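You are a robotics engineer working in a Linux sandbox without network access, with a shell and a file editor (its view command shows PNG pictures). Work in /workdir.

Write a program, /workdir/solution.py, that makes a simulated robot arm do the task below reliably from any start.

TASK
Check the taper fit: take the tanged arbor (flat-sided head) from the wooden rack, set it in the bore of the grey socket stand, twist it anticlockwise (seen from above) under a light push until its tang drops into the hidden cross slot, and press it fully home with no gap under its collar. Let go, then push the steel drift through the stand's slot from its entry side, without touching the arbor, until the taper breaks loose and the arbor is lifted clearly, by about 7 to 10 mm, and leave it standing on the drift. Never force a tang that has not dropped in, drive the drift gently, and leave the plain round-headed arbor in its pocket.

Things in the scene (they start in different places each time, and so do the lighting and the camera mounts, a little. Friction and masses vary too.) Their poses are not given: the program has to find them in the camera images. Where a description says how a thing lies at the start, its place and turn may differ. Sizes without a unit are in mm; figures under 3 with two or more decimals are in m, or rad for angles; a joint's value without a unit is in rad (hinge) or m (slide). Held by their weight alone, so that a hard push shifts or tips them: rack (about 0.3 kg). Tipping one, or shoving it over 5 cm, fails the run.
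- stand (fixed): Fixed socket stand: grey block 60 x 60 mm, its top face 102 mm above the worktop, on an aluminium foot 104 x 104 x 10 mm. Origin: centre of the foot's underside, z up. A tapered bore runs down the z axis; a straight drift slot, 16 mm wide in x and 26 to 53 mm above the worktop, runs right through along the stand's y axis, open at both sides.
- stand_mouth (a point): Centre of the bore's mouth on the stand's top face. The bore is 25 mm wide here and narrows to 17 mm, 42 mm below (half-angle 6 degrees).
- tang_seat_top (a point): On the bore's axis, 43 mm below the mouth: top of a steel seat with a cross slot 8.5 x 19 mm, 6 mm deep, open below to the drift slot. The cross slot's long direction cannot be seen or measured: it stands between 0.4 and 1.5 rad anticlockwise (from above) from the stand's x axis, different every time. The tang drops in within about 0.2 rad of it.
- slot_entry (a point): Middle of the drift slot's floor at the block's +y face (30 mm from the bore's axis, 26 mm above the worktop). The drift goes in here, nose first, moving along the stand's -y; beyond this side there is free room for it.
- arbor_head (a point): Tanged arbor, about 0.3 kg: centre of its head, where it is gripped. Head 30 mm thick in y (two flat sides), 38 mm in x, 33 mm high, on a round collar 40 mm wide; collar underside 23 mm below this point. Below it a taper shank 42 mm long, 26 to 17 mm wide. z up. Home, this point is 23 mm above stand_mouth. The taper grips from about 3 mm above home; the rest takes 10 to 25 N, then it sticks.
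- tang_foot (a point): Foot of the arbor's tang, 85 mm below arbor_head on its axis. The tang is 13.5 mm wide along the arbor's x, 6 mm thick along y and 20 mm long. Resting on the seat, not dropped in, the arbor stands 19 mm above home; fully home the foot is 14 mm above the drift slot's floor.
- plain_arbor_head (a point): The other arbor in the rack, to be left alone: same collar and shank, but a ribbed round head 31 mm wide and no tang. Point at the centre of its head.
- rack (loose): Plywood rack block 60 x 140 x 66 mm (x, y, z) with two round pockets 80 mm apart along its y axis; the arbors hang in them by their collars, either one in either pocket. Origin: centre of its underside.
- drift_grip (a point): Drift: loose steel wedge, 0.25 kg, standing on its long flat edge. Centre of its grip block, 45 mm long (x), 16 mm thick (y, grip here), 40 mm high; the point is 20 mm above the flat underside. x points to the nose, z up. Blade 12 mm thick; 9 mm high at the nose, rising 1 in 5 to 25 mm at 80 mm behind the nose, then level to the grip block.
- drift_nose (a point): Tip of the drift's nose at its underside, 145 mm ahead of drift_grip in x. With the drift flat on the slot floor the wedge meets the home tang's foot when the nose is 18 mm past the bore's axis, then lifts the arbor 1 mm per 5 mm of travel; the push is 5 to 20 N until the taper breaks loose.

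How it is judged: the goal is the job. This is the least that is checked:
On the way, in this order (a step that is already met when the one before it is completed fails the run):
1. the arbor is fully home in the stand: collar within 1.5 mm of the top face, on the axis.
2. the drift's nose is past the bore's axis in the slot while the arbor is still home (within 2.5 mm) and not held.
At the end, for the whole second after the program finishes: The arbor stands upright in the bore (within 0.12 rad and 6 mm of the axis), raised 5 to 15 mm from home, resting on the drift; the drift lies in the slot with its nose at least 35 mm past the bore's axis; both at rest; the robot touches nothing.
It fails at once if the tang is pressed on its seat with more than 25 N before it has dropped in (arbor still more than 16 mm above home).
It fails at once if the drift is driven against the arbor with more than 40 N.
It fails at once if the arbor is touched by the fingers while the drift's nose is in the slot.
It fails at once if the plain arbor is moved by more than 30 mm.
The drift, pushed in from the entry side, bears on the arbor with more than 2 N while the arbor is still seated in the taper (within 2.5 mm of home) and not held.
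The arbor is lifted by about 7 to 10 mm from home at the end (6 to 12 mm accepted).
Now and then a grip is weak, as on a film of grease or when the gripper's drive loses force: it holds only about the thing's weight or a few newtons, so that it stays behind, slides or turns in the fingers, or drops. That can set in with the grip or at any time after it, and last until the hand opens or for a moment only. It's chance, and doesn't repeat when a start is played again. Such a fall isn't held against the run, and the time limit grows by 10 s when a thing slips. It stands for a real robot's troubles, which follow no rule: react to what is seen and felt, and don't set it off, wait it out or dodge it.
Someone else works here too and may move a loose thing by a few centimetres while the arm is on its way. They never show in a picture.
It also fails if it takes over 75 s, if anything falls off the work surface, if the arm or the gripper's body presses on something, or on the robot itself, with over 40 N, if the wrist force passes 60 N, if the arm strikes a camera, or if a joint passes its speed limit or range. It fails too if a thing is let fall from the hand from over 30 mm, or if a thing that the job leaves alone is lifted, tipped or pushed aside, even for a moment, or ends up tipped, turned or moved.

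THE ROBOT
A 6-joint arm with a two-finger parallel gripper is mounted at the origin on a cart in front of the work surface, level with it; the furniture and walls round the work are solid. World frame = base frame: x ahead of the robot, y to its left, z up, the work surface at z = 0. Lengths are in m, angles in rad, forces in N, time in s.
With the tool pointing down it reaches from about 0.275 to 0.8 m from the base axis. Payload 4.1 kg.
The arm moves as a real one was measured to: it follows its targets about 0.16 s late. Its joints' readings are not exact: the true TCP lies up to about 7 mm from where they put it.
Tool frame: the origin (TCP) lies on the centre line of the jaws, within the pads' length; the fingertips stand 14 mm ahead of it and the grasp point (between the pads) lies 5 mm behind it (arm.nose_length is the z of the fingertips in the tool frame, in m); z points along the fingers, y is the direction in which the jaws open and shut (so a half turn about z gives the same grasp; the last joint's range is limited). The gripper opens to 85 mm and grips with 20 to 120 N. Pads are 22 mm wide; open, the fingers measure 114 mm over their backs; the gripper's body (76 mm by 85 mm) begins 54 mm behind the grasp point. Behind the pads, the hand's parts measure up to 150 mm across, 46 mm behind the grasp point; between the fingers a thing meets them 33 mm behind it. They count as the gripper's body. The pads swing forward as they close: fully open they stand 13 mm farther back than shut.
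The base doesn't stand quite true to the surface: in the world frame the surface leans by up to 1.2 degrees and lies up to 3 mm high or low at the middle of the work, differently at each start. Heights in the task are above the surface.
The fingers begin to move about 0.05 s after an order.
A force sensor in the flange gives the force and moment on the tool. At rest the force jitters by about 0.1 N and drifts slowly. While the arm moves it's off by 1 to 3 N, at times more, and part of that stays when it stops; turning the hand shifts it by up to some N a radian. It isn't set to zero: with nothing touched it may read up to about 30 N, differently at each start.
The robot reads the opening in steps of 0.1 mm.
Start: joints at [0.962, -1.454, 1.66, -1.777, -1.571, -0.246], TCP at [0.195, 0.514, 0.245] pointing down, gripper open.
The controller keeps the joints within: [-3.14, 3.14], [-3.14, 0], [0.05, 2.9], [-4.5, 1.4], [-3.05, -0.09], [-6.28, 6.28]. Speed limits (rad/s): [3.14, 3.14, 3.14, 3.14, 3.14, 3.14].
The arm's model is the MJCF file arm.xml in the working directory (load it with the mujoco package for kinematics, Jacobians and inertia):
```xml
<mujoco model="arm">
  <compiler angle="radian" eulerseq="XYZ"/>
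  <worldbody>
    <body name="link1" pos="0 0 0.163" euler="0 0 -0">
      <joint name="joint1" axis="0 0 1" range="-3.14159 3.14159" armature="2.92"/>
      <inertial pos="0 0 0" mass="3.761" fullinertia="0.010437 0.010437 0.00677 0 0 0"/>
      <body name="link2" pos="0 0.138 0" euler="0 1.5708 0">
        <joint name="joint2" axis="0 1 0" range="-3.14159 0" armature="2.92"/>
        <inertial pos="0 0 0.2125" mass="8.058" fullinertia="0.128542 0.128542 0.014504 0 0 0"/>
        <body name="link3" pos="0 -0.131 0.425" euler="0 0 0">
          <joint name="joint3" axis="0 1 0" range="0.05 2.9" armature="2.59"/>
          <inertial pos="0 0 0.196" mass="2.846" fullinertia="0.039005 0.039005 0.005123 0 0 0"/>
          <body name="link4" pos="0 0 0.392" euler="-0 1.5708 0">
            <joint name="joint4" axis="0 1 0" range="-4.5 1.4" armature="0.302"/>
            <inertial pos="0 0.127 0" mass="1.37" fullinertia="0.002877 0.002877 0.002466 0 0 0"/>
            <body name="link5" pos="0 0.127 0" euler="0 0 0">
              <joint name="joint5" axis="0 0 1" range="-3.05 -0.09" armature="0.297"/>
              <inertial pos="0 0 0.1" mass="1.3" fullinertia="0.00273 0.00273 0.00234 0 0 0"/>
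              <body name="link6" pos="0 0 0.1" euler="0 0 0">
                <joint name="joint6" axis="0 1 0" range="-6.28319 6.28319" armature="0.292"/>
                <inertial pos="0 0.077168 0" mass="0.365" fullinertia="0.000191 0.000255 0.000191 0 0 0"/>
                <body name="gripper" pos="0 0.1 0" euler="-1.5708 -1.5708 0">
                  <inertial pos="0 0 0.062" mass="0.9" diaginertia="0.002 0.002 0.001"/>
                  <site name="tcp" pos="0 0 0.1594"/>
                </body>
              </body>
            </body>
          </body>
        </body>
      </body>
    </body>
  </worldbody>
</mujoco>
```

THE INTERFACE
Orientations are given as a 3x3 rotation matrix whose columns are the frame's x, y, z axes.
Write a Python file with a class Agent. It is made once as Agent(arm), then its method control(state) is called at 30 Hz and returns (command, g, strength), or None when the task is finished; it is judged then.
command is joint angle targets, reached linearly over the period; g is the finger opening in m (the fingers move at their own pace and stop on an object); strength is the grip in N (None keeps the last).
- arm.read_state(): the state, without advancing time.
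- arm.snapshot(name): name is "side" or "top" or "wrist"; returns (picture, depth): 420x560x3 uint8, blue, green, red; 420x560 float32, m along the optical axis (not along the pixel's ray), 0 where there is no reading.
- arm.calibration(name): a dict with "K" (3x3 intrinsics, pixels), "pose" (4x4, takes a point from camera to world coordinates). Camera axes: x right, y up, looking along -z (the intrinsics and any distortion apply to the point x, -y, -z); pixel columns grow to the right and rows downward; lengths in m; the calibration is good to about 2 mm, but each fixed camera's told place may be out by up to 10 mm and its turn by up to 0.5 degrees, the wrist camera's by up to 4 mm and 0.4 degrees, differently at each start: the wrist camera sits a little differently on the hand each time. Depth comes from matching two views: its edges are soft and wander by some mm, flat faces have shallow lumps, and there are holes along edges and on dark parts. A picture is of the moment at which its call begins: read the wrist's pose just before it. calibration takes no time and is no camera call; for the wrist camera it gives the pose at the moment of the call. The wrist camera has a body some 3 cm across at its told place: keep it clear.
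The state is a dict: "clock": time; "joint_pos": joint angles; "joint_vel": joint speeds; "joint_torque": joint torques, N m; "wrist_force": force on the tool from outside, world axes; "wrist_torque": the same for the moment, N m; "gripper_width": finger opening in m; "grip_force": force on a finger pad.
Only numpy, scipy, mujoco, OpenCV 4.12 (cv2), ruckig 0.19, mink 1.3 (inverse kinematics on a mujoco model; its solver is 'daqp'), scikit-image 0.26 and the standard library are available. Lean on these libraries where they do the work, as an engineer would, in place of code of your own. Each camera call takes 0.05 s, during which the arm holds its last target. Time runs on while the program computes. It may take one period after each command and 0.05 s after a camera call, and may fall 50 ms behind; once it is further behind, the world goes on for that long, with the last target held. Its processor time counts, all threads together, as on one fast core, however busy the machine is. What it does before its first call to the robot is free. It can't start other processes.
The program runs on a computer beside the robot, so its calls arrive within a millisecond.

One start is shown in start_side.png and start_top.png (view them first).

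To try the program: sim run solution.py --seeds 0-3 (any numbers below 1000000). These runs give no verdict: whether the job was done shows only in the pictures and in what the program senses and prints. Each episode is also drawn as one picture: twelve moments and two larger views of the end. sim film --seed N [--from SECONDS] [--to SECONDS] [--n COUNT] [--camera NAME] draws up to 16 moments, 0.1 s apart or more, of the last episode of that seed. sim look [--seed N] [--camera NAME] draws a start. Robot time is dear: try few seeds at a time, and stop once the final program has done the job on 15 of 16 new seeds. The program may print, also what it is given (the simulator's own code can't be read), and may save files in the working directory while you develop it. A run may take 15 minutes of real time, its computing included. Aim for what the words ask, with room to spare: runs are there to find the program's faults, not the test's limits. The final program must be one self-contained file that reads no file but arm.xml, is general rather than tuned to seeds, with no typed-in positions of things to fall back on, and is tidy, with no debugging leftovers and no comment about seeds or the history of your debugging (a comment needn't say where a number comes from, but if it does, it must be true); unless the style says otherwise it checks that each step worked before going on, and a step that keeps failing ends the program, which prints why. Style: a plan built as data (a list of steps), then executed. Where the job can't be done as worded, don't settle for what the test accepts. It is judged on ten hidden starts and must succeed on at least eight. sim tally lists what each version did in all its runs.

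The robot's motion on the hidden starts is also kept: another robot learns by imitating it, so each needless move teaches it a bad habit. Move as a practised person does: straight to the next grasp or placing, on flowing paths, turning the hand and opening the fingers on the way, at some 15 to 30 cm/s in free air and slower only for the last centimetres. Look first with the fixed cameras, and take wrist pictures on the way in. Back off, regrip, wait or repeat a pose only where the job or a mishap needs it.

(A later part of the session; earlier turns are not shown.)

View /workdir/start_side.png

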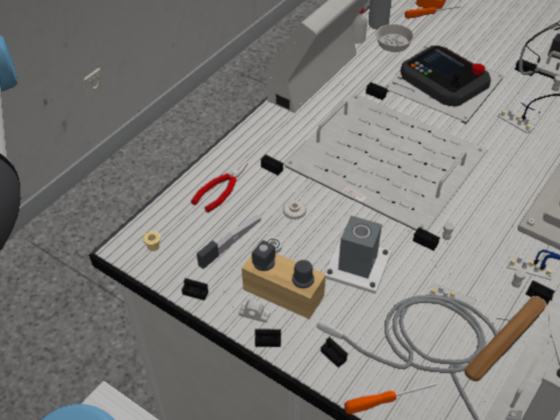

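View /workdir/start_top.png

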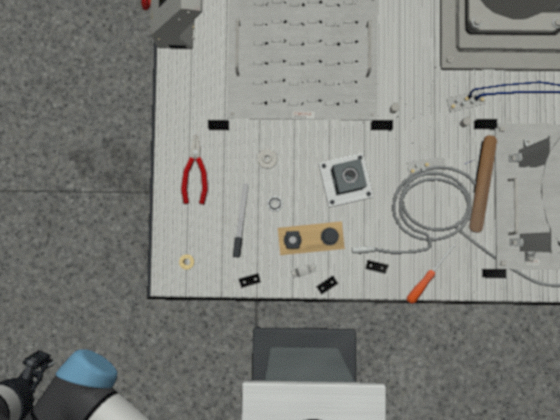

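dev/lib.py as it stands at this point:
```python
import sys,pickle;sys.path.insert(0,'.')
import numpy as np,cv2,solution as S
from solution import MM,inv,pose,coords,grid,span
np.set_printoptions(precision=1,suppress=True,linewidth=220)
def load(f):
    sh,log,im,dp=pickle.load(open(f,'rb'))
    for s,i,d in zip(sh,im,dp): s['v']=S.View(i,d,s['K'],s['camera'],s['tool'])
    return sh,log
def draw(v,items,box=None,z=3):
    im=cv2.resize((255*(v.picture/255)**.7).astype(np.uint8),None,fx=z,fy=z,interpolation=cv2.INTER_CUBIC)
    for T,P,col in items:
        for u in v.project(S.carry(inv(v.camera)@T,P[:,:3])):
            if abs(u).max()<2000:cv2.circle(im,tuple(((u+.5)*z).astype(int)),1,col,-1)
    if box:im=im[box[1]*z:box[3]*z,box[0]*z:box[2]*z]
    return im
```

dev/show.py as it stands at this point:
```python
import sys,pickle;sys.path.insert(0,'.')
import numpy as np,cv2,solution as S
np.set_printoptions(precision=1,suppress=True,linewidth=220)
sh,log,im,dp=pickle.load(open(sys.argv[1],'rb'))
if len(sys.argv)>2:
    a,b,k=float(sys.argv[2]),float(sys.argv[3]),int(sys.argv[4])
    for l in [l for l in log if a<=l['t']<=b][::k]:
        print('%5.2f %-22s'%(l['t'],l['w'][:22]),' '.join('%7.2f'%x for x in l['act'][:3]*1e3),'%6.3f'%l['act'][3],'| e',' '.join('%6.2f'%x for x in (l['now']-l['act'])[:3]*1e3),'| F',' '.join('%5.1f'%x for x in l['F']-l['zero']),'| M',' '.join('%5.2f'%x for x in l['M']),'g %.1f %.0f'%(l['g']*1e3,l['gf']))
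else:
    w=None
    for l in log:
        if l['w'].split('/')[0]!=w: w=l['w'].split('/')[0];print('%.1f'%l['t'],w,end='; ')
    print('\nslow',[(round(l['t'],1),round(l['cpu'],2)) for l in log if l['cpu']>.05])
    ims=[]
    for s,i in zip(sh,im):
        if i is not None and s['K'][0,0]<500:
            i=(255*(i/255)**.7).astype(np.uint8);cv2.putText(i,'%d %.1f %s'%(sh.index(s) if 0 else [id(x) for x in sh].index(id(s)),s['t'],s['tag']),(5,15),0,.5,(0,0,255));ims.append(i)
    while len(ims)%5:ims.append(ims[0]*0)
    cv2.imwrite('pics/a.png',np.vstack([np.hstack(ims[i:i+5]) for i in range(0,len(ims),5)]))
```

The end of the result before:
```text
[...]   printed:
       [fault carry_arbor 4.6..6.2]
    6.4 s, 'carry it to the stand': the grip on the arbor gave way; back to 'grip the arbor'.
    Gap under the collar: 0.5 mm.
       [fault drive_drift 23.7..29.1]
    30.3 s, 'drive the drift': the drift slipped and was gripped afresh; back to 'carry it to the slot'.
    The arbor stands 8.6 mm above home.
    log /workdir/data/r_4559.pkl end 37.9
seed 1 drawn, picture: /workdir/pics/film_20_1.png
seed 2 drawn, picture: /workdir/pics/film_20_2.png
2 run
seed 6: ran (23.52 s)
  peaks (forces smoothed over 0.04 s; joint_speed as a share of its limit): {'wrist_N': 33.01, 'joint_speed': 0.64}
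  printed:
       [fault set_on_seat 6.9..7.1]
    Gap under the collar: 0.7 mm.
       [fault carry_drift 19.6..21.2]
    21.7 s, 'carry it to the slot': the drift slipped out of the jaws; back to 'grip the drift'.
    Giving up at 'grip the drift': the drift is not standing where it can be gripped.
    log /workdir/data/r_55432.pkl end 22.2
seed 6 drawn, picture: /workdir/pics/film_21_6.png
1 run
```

```bash
cd /workdir; cat > dev/last.py <<'E'
from lib import *
rows=[]
for f in sys.argv[2:]:
    sh,log=load(f);n=int(sys.argv[1]);r=[]
    for s in sh[-n:]:
        i=(255*(s['v'].picture/255)**.7).astype(np.uint8);cv2.putText(i,'%.1f %s'%(s['t'],s['tag']),(5,15),0,.5,(0,0,255));r.append(i)
    rows+=[np.hstack(r[k:k+4]) for k in range(0,n,4)]
cv2.imwrite('pics/a.png',np.vstack(rows))
E
python dev/last.py 12 data/r_14949.pkl data/r_55432.pkl;python dev/show.py data/r_14949.pkl 18.4 20.9 3; python dev/show.py data/r_55432.pkl 19.4 22 3;python dev/show.py data/r_14949.pkl 9.7 13.8 4
```

View /workdir/pics/a.png

```text
18.42 carry_drift/carry_unti  470.95  191.64   38.11 -0.027 | e  15.75  -7.44   1.89 | F  -1.0  -0.1  -1.8 | M  0.09  1.55 -0.18 g 14.6 117
18.52 carry_drift/carry_unti  478.95  187.48   39.10 -0.082 | e  18.32  -7.80   0.90 | F  -0.6   0.7  -1.0 | M  0.18  1.52 -0.20 g 14.5 117
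18.62 carry_drift/carry_unti  488.72  182.95   39.14 -0.175 | e  19.12  -7.78   0.86 | F  -0.7   0.8  -1.8 | M  0.31  1.50 -0.21 g 14.5 117
18.77 carry_drift/carry_unti  504.27  177.45   35.59 -0.362 | e  14.13  -5.68   0.77 | F  -0.2   3.0   0.8 | M  0.49  0.85 -0.13 g 16.6 0
18.87 carry_drift/carry_unti  511.70  174.34   35.56 -0.467 | e  13.31  -4.05   0.80 | F  -1.6   1.6   1.6 | M  0.52  0.94 -0.21 g 10.7 0
18.97 carry_drift/carry_unti  519.33  171.73   35.40 -0.593 | e   7.48  -1.89   0.96 | F  -1.0   2.6   0.1 | M  0.65  0.81 -0.17 g 0.1 0
19.07 carry_drift/carry_unti  524.21  170.59   35.50 -0.711 | e   3.59  -1.20   0.86 | F  -1.5   2.5   0.0 | M  0.78  0.71 -0.14 g 0.0 0
19.17 carry_drift/carry_unti  526.59  170.02   35.90 -0.802 | e   2.21  -1.07   0.46 | F  -1.8   2.8   1.1 | M  0.84  0.64 -0.13 g 0.0 0
19.27 carry_drift/carry_unti  527.98  169.51   36.17 -0.856 | e   1.20  -0.80   0.19 | F  -0.6   3.6   0.0 | M  0.90  0.64 -0.12 g 0.0 0
19.37 carry_drift/carry_unti  528.20  169.59   40.76 -0.880 | e   0.37  -0.33  -0.89 | F   0.7   0.4  -0.3 | M  0.90  0.62 -0.11 g 0.0 0
19.47 carry_drift/carry_unti  528.50  169.36   40.46 -0.888 | e   0.07  -0.10  -5.85 | F   0.1   0.0   0.2 | M  0.89  0.59 -0.14 g 0.0 0
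19.57 carry_drift/carry_unti  528.64  169.32   38.03 -0.890 | e  -0.08  -0.06 -10.40 | F   0.1   0.3   0.4 | M  0.87  0.60 -0.15 g 0.0 0
19.67 carry_drift/carry_unti  528.64  169.29   32.70 -0.891 | e  -0.07  -0.03 -11.80 | F  -1.2   0.6   0.6 | M  0.89  0.61 -0.15 g 0.0 0
19.77 carry_drift/carry_unti  528.60  169.29   26.30 -0.891 | e  -0.04  -0.03  -9.20 | F   0.2  -0.2  -0.5 | M  0.91  0.62 -0.14 g 0.0 0
19.87 carry_drift/carry_unti  529.14  169.16   21.59 -0.891 | e  -0.58   0.10  -7.22 | F   3.0  -1.1  11.2 | M -0.68 -0.96  0.09 g -0.0 4
19.97 carry_drift/carry_unti  530.02  168.96   19.43 -0.892 | e  -0.54   0.14   1.26 | F   4.3  -1.1  19.3 | M -1.73 -1.88  0.19 g -0.0 7
20.07 carry_drift/carry_unti  530.12  169.14   20.46 -0.892 | e  -0.64  -0.05   0.24 | F   1.5   1.0   8.2 | M  0.12 -0.50  0.19 g 10.8 3
20.17 carry_drift/carry_unti  529.79  169.14   20.81 -0.892 | e  -0.31  -0.05  -0.12 | F   0.3   1.0   1.5 | M  0.76  0.38 -0.05 g 23.6 1
20.27 carry_drift/carry_unti  529.62  169.13   20.79 -0.892 | e  -0.14  -0.04  -0.10 | F   0.5   0.9   1.1 | M  0.81  0.36 -0.04 g 24.0 1
20.42 carry_drift/carry_unti  529.62  169.12   20.86 -0.892 | e  -0.14  -0.03  -0.16 | F   1.7   0.9   0.9 | M  0.82  0.19  0.07 g 25.4 1
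20.62 grip_drift/approach     529.69  169.14   19.75 -0.892 | e   0.12   0.03   0.92 | F  -0.3  -0.0   0.1 | M  0.89  0.61 -0.16 g 36.0 0
20.87 grip_drift/approach     529.78  169.14   20.93 -0.892 | e   0.03   0.01   5.78 | F  -0.2  -0.4  -0.3 | M  0.90  0.60 -0.14 g 36.0 0
19.42 carry_drift/carry_unti  567.03  187.87   38.57 -0.955 | e  31.94  -8.71   1.43 | F  -0.3  -2.9  -1.5 | M  1.44  1.13 -0.29 g 14.6 117
19.52 carry_drift/carry_unti  584.93  183.54   38.63 -1.104 | e  31.72  -8.94   1.37 | F  -2.7  -2.7  -2.8 | M  1.56  0.99 -0.32 g 14.6 117
19.62 carry_drift/carry_unti  602.86  179.15   38.80 -1.249 | e  31.04  -9.09   1.20 | F  -1.3  -2.8  -1.1 | M  1.67  0.79 -0.30 g 14.6 117
19.77 carry_drift/carry_unti  628.52  172.37   39.37 -1.425 | e  18.75  -6.48   0.56 | F  -0.4  -4.9  -2.2 | M  1.37  0.30 -0.12 g 16.0 2
19.87 carry_drift/carry_unti  639.00  168.92   39.40 -1.490 | e  17.12  -4.64   0.53 | F  -1.2  -2.5  -3.1 | M  1.59  0.47 -0.30 g 16.0 2
19.97 carry_drift/carry_unti  648.70  166.15   39.55 -1.544 | e  14.79  -2.58   0.38 | F  -2.9  -2.8  -1.8 | M  1.58  0.42 -0.29 g 16.0 2
20.07 carry_drift/carry_unti  657.20  164.59   39.62 -1.590 | e   8.89  -1.71   0.31 | F  -2.9  -1.7  -2.4 | M  1.62  0.31 -0.28 g 16.0 2
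20.17 carry_drift/carry_unti  662.93  163.54   39.72 -1.619 | e   3.23  -0.73   0.21 | F  -2.5  -3.0  -1.3 | M  1.60  0.27 -0.23 g 16.0 2
20.27 carry_drift/carry_unti  665.24  164.19   39.95 -1.631 | e   1.01  -0.18  -0.63 | F  -0.8  -0.1  -0.1 | M  1.56  0.31 -0.27 g 16.0 2
20.37 carry_drift/carry_unti  665.94  164.11   39.68 -1.635 | e   0.30  -0.09  -5.61 | F  -1.2  -0.1   0.0 | M  1.50  0.32 -0.25 g 16.0 2
20.47 carry_drift/carry_unti  666.18  164.13   37.27 -1.636 | e   0.07  -0.11 -10.19 | F  -0.7   0.0   0.7 | M  1.48  0.31 -0.24 g 16.0 2
20.57 carry_drift/carry_unti  666.23  164.05   32.05 -1.637 | e   0.02  -0.03 -11.97 | F  -0.0  -0.9   2.1 | M  1.37  0.33 -0.23 g 16.0 2
20.67 carry_drift/carry_unti  666.42  164.00   25.91 -1.637 | e  -0.18   0.01 -11.89 | F  -0.5   0.1   3.7 | M  1.00  0.30 -0.23 g 16.0 2
20.77 carry_drift/carry_unti  666.46  164.01   19.56 -1.637 | e  -0.22   0.01  -7.62 | F  -0.9  -0.1   6.2 | M  0.69  0.46 -0.33 g 16.0 2
20.87 carry_drift/carry_unti  666.43  164.01   15.01 -1.637 | e  -0.19   0.01  -4.49 | F  -0.7  -0.7   6.2 | M  0.70  0.41 -0.26 g 16.0 2
20.97 carry_drift/carry_unti  666.45  164.04   12.64 -1.637 | e  -0.20  -0.03  -4.35 | F  -2.3   0.6   6.1 | M  0.66  0.55 -0.39 g 16.0 2
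21.07 carry_drift/carry_unti  666.44  164.06   10.53 -1.637 | e  -0.20  -0.05  -3.24 | F  -1.6  -0.1   6.3 | M  0.58  0.59 -0.42 g 16.0 3
21.17 carry_drift/carry_unti  666.67  164.04    9.35 -1.636 | e   0.00   0.00   0.00 | F  -2.1   0.3  12.2 | M -0.21  0.76 -0.52 g 16.0 5
21.27 carry_drift/carry_unti  666.86  164.12    9.02 -1.636 | e  -0.18  -0.08   0.33 | F   0.2   0.3   2.9 | M  1.14  0.20 -0.15 g 17.4 1
21.37 carry_drift/carry_unti  666.58  164.07    8.91 -1.637 | e   0.09  -0.03   0.44 | F  -0.6  -0.8   1.2 | M  1.27  0.30 -0.22 g 24.0 0
21.47 carry_drift/carry_unti  666.65  164.05    9.21 -1.636 | e   0.02  -0.01   0.14 | F  -0.3  -1.0   1.3 | M  1.26  0.31 -0.22 g 24.0 0
21.57 carry_drift/carry_unti  666.67  164.04    9.31 -1.636 | e   0.00  -0.00   0.03 | F  -0.7  -0.9   1.4 | M  1.27  0.32 -0.23 g 24.0 0
21.72 grip_drift/approach     666.84  164.03    6.48 -1.636 | e  -0.01   0.00   0.03 | F  -0.3  -0.9   1.4 | M  1.27  0.32 -0.23 g 30.0 0
21.97 grip_drift/approach     666.84  164.03    6.58 -1.636 | e   0.00   0.00   2.11 | F  -0.9  -0.8   1.2 | M  1.27  0.31 -0.22 g 36.0 0
 9.72 press_home/until        631.84  -66.87  139.42  0.833 | e   0.14   0.34  -3.31 | F   0.2   0.1   1.1 | M -0.18 -0.12 -0.14 g 28.7 99
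 9.85 press_home/until        631.92  -66.62  136.93  0.833 | e   0.06   0.09  -4.14 | F  -0.5  -0.5   0.9 | M -0.27 -0.24 -0.16 g 28.7 99
 9.98 press_home/until        631.93  -66.58  133.74  0.833 | e   0.05   0.04  -4.30 | F  -0.0  -0.4  -0.2 | M -0.29 -0.25 -0.15 g 28.7 99
10.12 press_home/until        631.91  -66.55  130.48  0.833 | e   0.07   0.02  -2.48 | F   0.3  -0.7   1.0 | M -0.23 -0.16 -0.15 g 30.2 1
10.25 release_arbor/let_go/u  632.11  -66.71  128.86  0.833 | e  -0.04   0.01   0.51 | F  -0.3  -0.3   3.0 | M -0.10  0.08 -0.17 g 31.6 0
10.38 release_arbor/until     632.05  -66.68  129.12  0.833 | e   0.02  -0.02   0.53 | F   0.1  -0.3   3.5 | M -0.10  0.03 -0.16 g 49.5 0
10.52 release_arbor/until     632.03  -66.68  129.64  0.833 | e   0.04  -0.02   7.03 | F   0.2  -0.3   3.3 | M -0.09  0.01 -0.16 g 50.0 0
10.65 release_arbor/until     631.94  -66.62  134.56  0.833 | e   0.13  -0.08  21.31 | F  -0.3   0.1   1.9 | M -0.09  0.03 -0.18 g 50.0 0
10.78 release_arbor/until     632.06  -66.69  149.51  0.833 | e   0.02  -0.00  27.79 | F   0.1   1.6   2.3 | M -0.10  0.04 -0.17 g 50.0 0
11.07 grip_arbor/take/until   631.54  -67.00  179.33  0.833 | e   0.06   0.11  10.32 | F  -0.3   0.1   0.5 | M -0.10  0.04 -0.17 g 57.9 0
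11.20 grip_arbor/take/until   631.62  -66.93  186.51  0.836 | e   0.03   0.07   0.32 | F  -0.2  -0.5   1.5 | M -0.09  0.02 -0.17 g 58.0 0
11.33 grip_arbor/take/until   631.81  -66.93  187.18  0.838 | e  -0.16   0.07 -14.37 | F  -0.2   0.0   1.6 | M -0.10  0.03 -0.16 g 58.0 0
11.47 grip_arbor/take/until   631.80  -66.94  177.21  0.838 | e  -0.15   0.08 -20.41 | F   1.0  -0.6   0.8 | M -0.09  0.03 -0.16 g 58.0 0
11.60 grip_arbor/take/until   631.78  -66.89  162.40  0.838 | e  -0.13   0.04 -21.58 | F  -1.0   0.2   0.5 | M -0.10  0.04 -0.17 g 58.0 0
11.73 grip_arbor/take/until   631.76  -66.89  146.67  0.838 | e  -0.11   0.03 -18.04 | F   0.5  -0.6   0.1 | M -0.10  0.05 -0.17 g 58.0 0
11.87 grip_arbor/take/until   631.61  -66.85  133.39  0.838 | e   0.04  -0.01  -6.94 | F  -0.5  -0.7   0.5 | M -0.10  0.04 -0.18 g 58.0 0
12.00 grip_arbor/take/until   631.59  -66.84  127.83  0.838 | e   0.07  -0.01  -1.38 | F   0.6  -1.1   0.2 | M -0.08  0.04 -0.17 g 58.0 0
12.13 grip_arbor/take/until   631.63  -66.86  126.68  0.838 | e   0.03  -0.00  -0.23 | F  -0.0  -0.8   0.8 | M -0.10  0.03 -0.17 g 42.3 0
12.27 grip_arbor/take/until   631.76  -66.94  126.61  0.838 | e  -0.11   0.08  -0.17 | F   0.6  -0.8   1.8 | M -0.22 -0.18 -0.16 g 28.6 100
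12.50 press_home/until        632.36  -66.54  125.72  0.838 | e  -0.29   0.41  -1.09 | F  -0.5   0.2   3.4 | M -0.18  0.09 -0.16 g 28.6 101
12.63 press_home/until        632.36  -66.41  125.53  0.838 | e  -0.29   0.27  -1.74 | F  -2.8   0.1  10.0 | M -0.22  0.69 -0.15 g 28.6 101
12.77 press_home/until        632.37  -66.39  125.19  0.838 | e  -0.33   0.26  -2.06 | F  -6.2   0.5  16.4 | M -0.06  1.60 -0.16 g 28.6 102
12.90 press_home/until        632.39  -66.40  124.94  0.838 | e  -0.42   0.26  -2.32 | F  -8.4   1.6  21.9 | M  0.14  2.46 -0.17 g 28.6 103
13.03 press_home/until        632.38  -66.42  124.76  0.838 | e  -0.52   0.28  -2.52 | F -10.3   1.8  26.4 | M  0.26  3.00 -0.19 g 28.6 104
13.17 press_home/until        632.35  -66.45  124.64  0.838 | e  -0.63   0.31  -2.67 | F -11.5   2.2  29.8 | M  0.33  3.29 -0.19 g 28.6 105
13.30 press_home/until        632.33  -66.46  124.58  0.838 | e  -0.75   0.33  -2.81 | F -11.5   2.2  31.8 | M  0.33  3.30 -0.19 g 28.6 105
13.43 press_home/until        632.29  -66.47  124.53  0.838 | e  -0.86   0.33  -2.91 | F -10.9   2.3  33.0 | M  0.40  3.22 -0.19 g 28.7 105
13.57 release_arbor/let_go/u  632.23  -66.47  124.47  0.838 | e   0.03  -0.00   0.04 | F  -0.6  -0.9   7.2 | M -0.40  0.13 -0.19 g 30.1 7
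13.70 release_arbor/until     632.06  -66.38  123.91  0.838 | e   0.21  -0.10   0.88 | F  -0.6   0.5  -0.0 | M -0.11  0.04 -0.17 g 49.0 0
```

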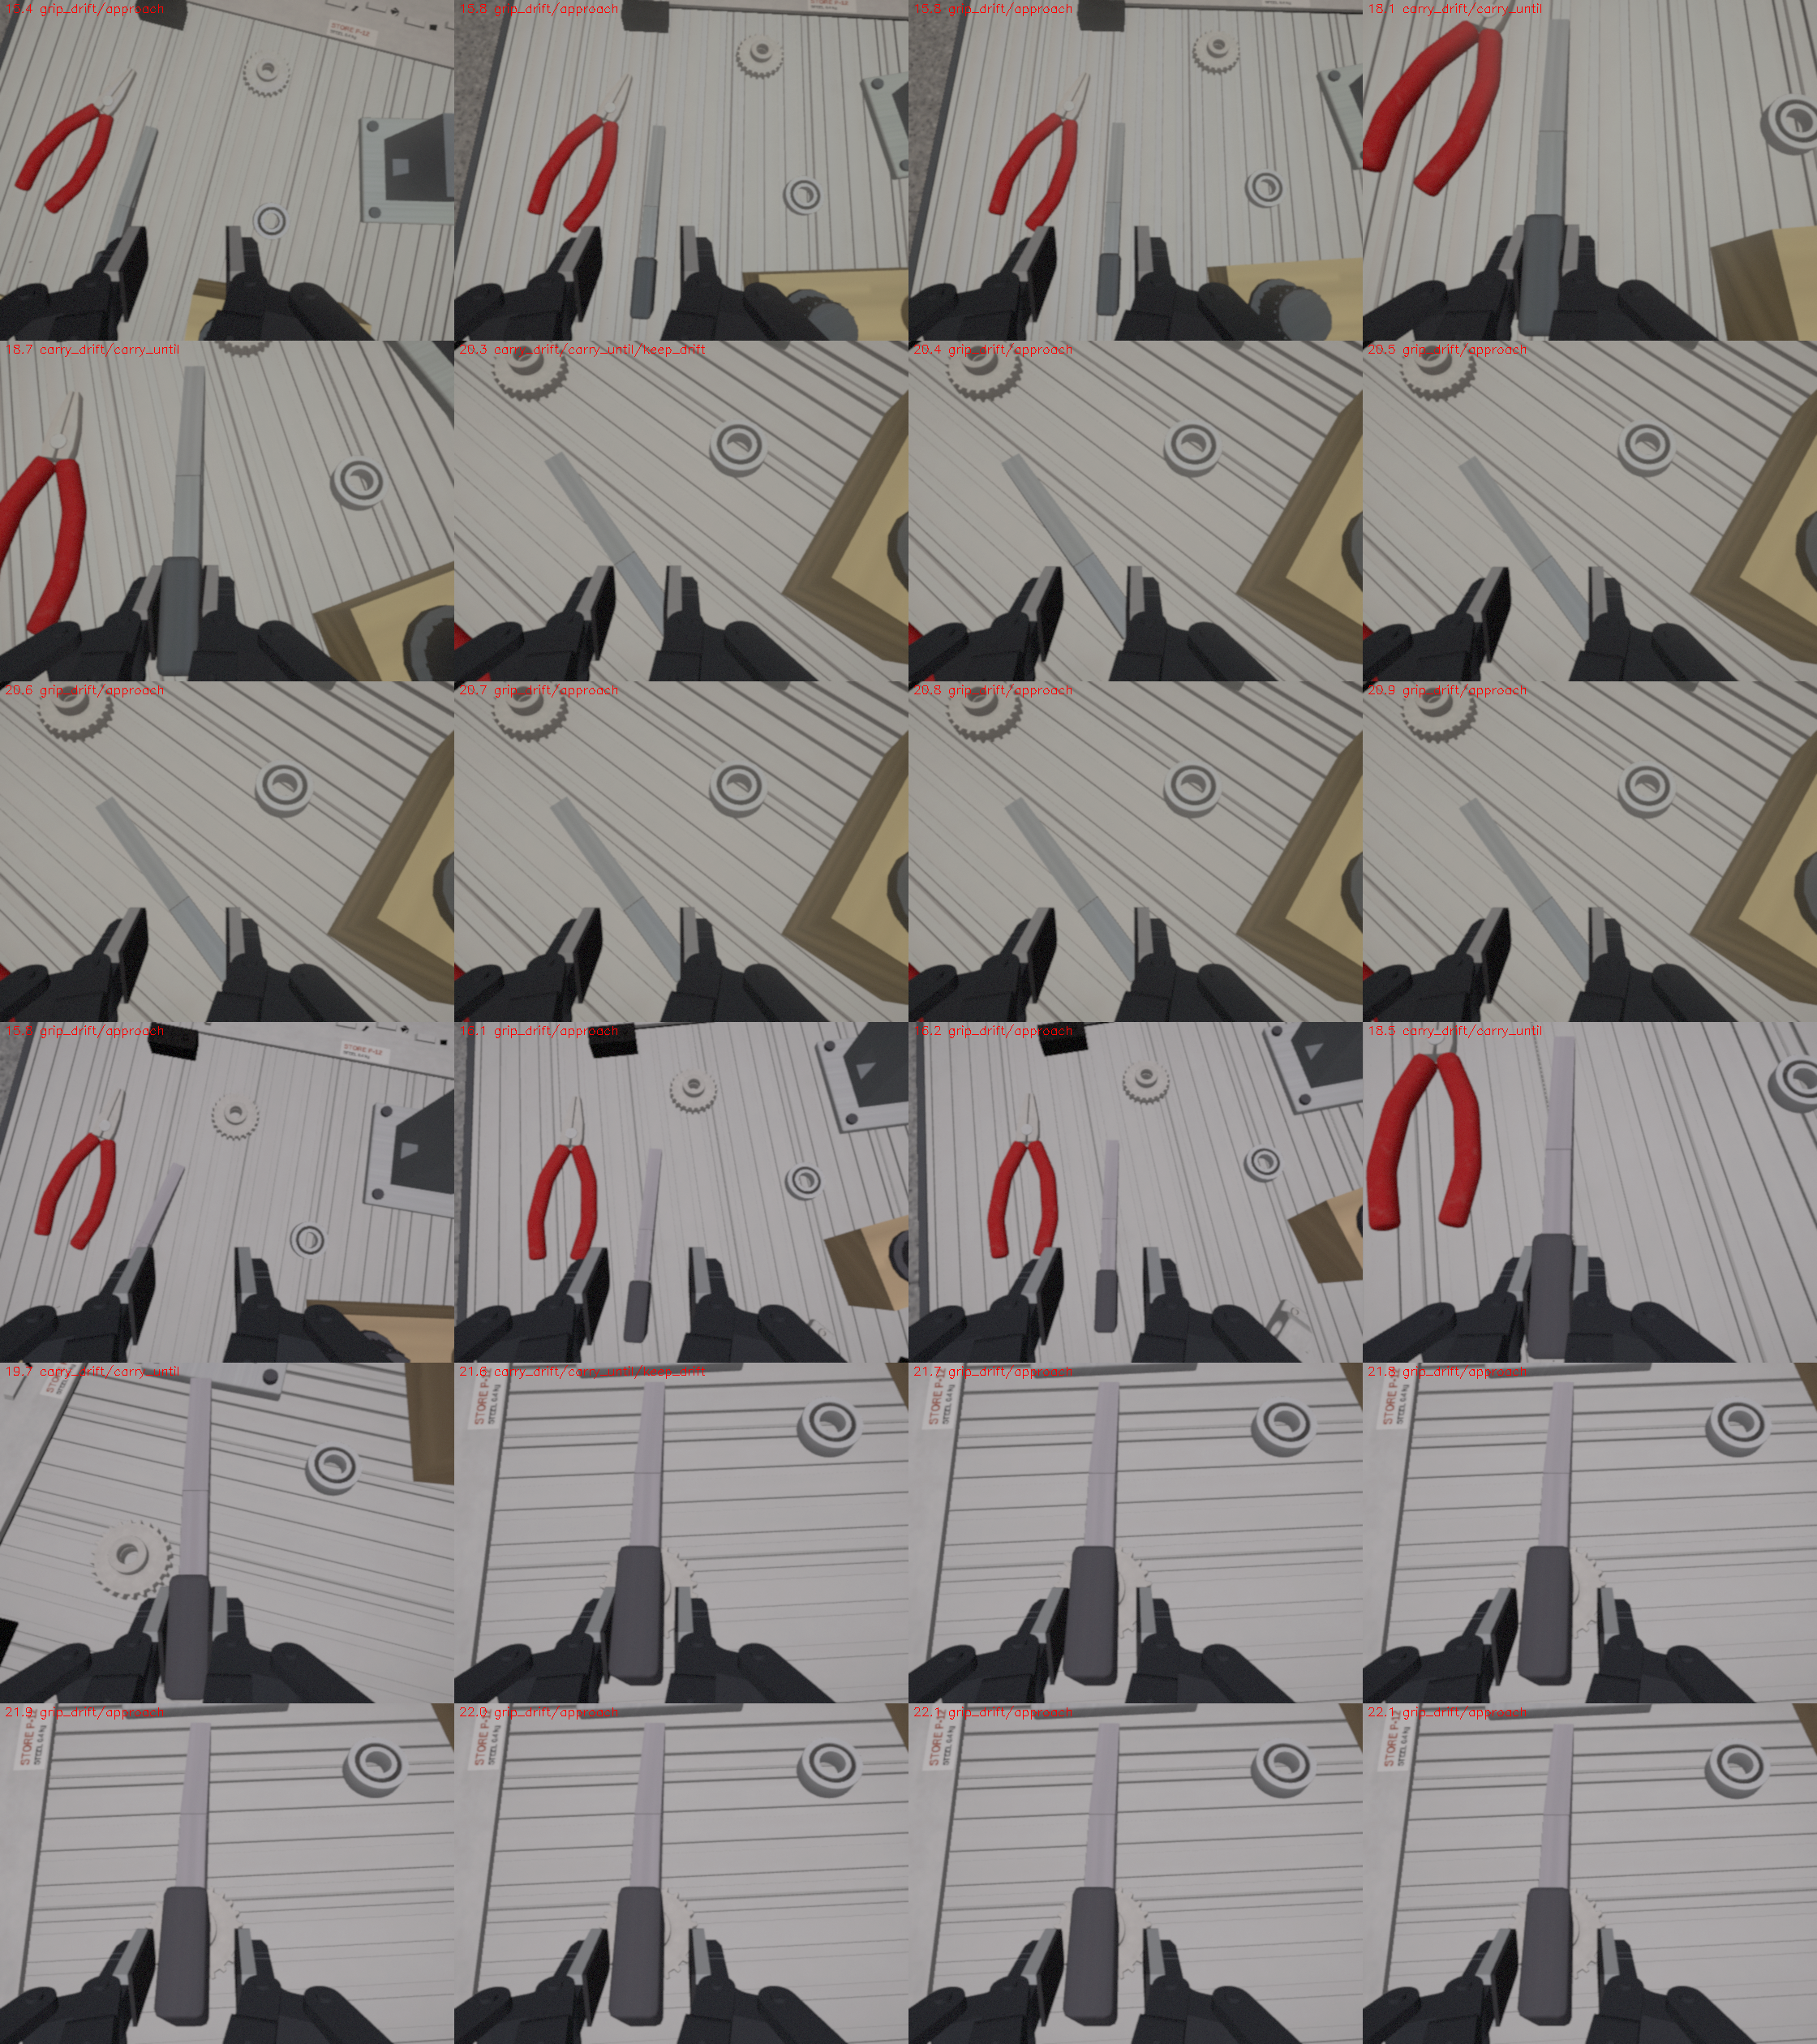

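```bash
cd /workdir; cat > dev/v13.py <<'E'
from lib import *
import glob
V=[]
for f in sorted(glob.glob('data/p0_*')):
    d=pickle.load(open(f,'rb'));c,im,dep=d['top'];V.append(S.View(im,dep,c['K'],c['pose'],None))
for f in sorted(glob.glob('data*/r_*')): V.append(load(f)[0][1]['v'])
for v in V:
    b=v.worktop(np.eye(4),.003);r=[]
    for shape,top,yaws in ((S.STAND,.102,np.arange(12)*np.pi/24),(S.RACK,.066,np.arange(12)*np.pi/12),(getattr(S,'DRIFT_FROM_AFAR',S.drift_shape()),.033,np.arange(48)*np.pi/24)):
        T,sc=v.find(shape,b,top,yaws,.009);dep=v.depth.copy()
        u=v.project(S.carry(inv(v.camera)@T,np.array([[0,0,top]])))[0].astype(int);cv2.circle(v.depth,tuple(u),45,0,-1)
        T2,s2=v.find(shape,b,top,yaws,.009);v.depth=dep
        r.append('%.2f (%.2f %.2f %5.2f) / %.2f (%.2f %.2f)'%(sc,*T[:2,3],coords(T)[3],s2,*T2[:2,3]))
    print(' | '.join(r))
E
python dev/v13.py
```

```text
0.80 (0.64 -0.12 -0.10) / 0.49 (0.53 -0.00) | 0.94 (0.52 -0.03  0.07) / 0.51 (0.68 -0.12) | 0.91 (0.46 0.16  0.00) / 0.70 (0.69 -0.38)
0.87 (0.63 -0.05  0.20) / 0.48 (0.43 0.01) | 0.92 (0.45 0.06  0.07) / 0.50 (0.63 -0.02) | 0.91 (0.46 0.21  0.00) / 0.76 (0.68 -0.37)
0.83 (0.63 -0.09  0.10) / 0.52 (0.42 -0.01) | 0.97 (0.43 -0.04  0.20) / 0.50 (0.44 -0.51) | 0.95 (0.45 0.18  0.13) / 0.71 (0.64 -0.39)
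0.65 (0.60 -0.12  0.00) / 0.50 (0.49 -0.05) | 0.90 (0.49 -0.07  0.07) / 0.51 (0.58 -0.13) | 0.72 (0.68 -0.38 -1.11) / 0.88 (0.43 0.20)
0.80 (0.57 -0.08  1.54) / 0.52 (0.44 -0.11) | 0.90 (0.43 -0.07  3.01) / 0.48 (0.54 -0.07) | 0.89 (0.44 0.17  0.16) / 0.76 (0.67 -0.38)
0.64 (0.62 -0.11  0.00) / 0.52 (0.43 -0.06) | 0.97 (0.44 -0.01  0.07) / 0.45 (0.63 -0.08) | 0.89 (0.48 0.16  0.07) / 0.74 (0.64 -0.37)
0.65 (0.62 -0.11  0.00) / 0.52 (0.43 -0.06) | 0.98 (0.44 -0.01  0.07) / 0.45 (0.64 -0.09) | 0.90 (0.48 0.16  0.07) / 0.70 (0.65 -0.45)
0.86 (0.63 -0.05  0.26) / 0.50 (0.46 0.09) | 0.93 (0.45 0.06  0.07) / 0.48 (0.62 -0.02) | 0.91 (0.46 0.22 -0.03) / 0.70 (0.67 -0.37)
0.76 (0.64 -0.12  0.00) / 0.49 (0.51 -0.00) | 0.90 (0.52 -0.03  0.00) / 0.46 (0.62 -0.09) | 0.90 (0.46 0.16  0.00) / 0.67 (0.66 -0.37)
0.66 (0.64 -0.09  1.57) / 0.51 (0.43 -0.10) | 0.93 (0.43 -0.04  0.20) / 0.51 (0.60 -0.10) | 0.94 (0.45 0.17  0.20) / 0.71 (0.65 -0.38)
0.83 (0.65 -0.05  1.57) / 0.45 (0.47 -0.07) | 0.87 (0.48 -0.02  0.20) / 0.45 (0.67 -0.06) | 0.87 (0.46 0.22 -0.23) / 0.70 (0.51 -0.44)
0.65 (0.62 -0.11  0.00) / 0.52 (0.43 -0.06) | 0.98 (0.44 -0.01  0.07) / 0.45 (0.64 -0.09) | 0.90 (0.48 0.16  0.07) / 0.70 (0.65 -0.45)
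0.79 (0.57 -0.08  0.00) / 0.50 (0.44 -0.12) | 0.96 (0.43 -0.07  3.01) / 0.45 (0.56 -0.05) | 0.81 (0.44 0.17  0.13) / 0.71 (0.50 -0.44)
0.66 (0.64 -0.09  1.57) / 0.51 (0.43 -0.10) | 0.93 (0.43 -0.04  0.20) / 0.51 (0.60 -0.10) | 0.94 (0.45 0.17  0.20) / 0.71 (0.65 -0.38)
0.83 (0.65 -0.05  1.57) / 0.45 (0.47 -0.07) | 0.87 (0.48 -0.02  0.20) / 0.45 (0.67 -0.06) | 0.87 (0.46 0.22 -0.23) / 0.70 (0.51 -0.44)
```

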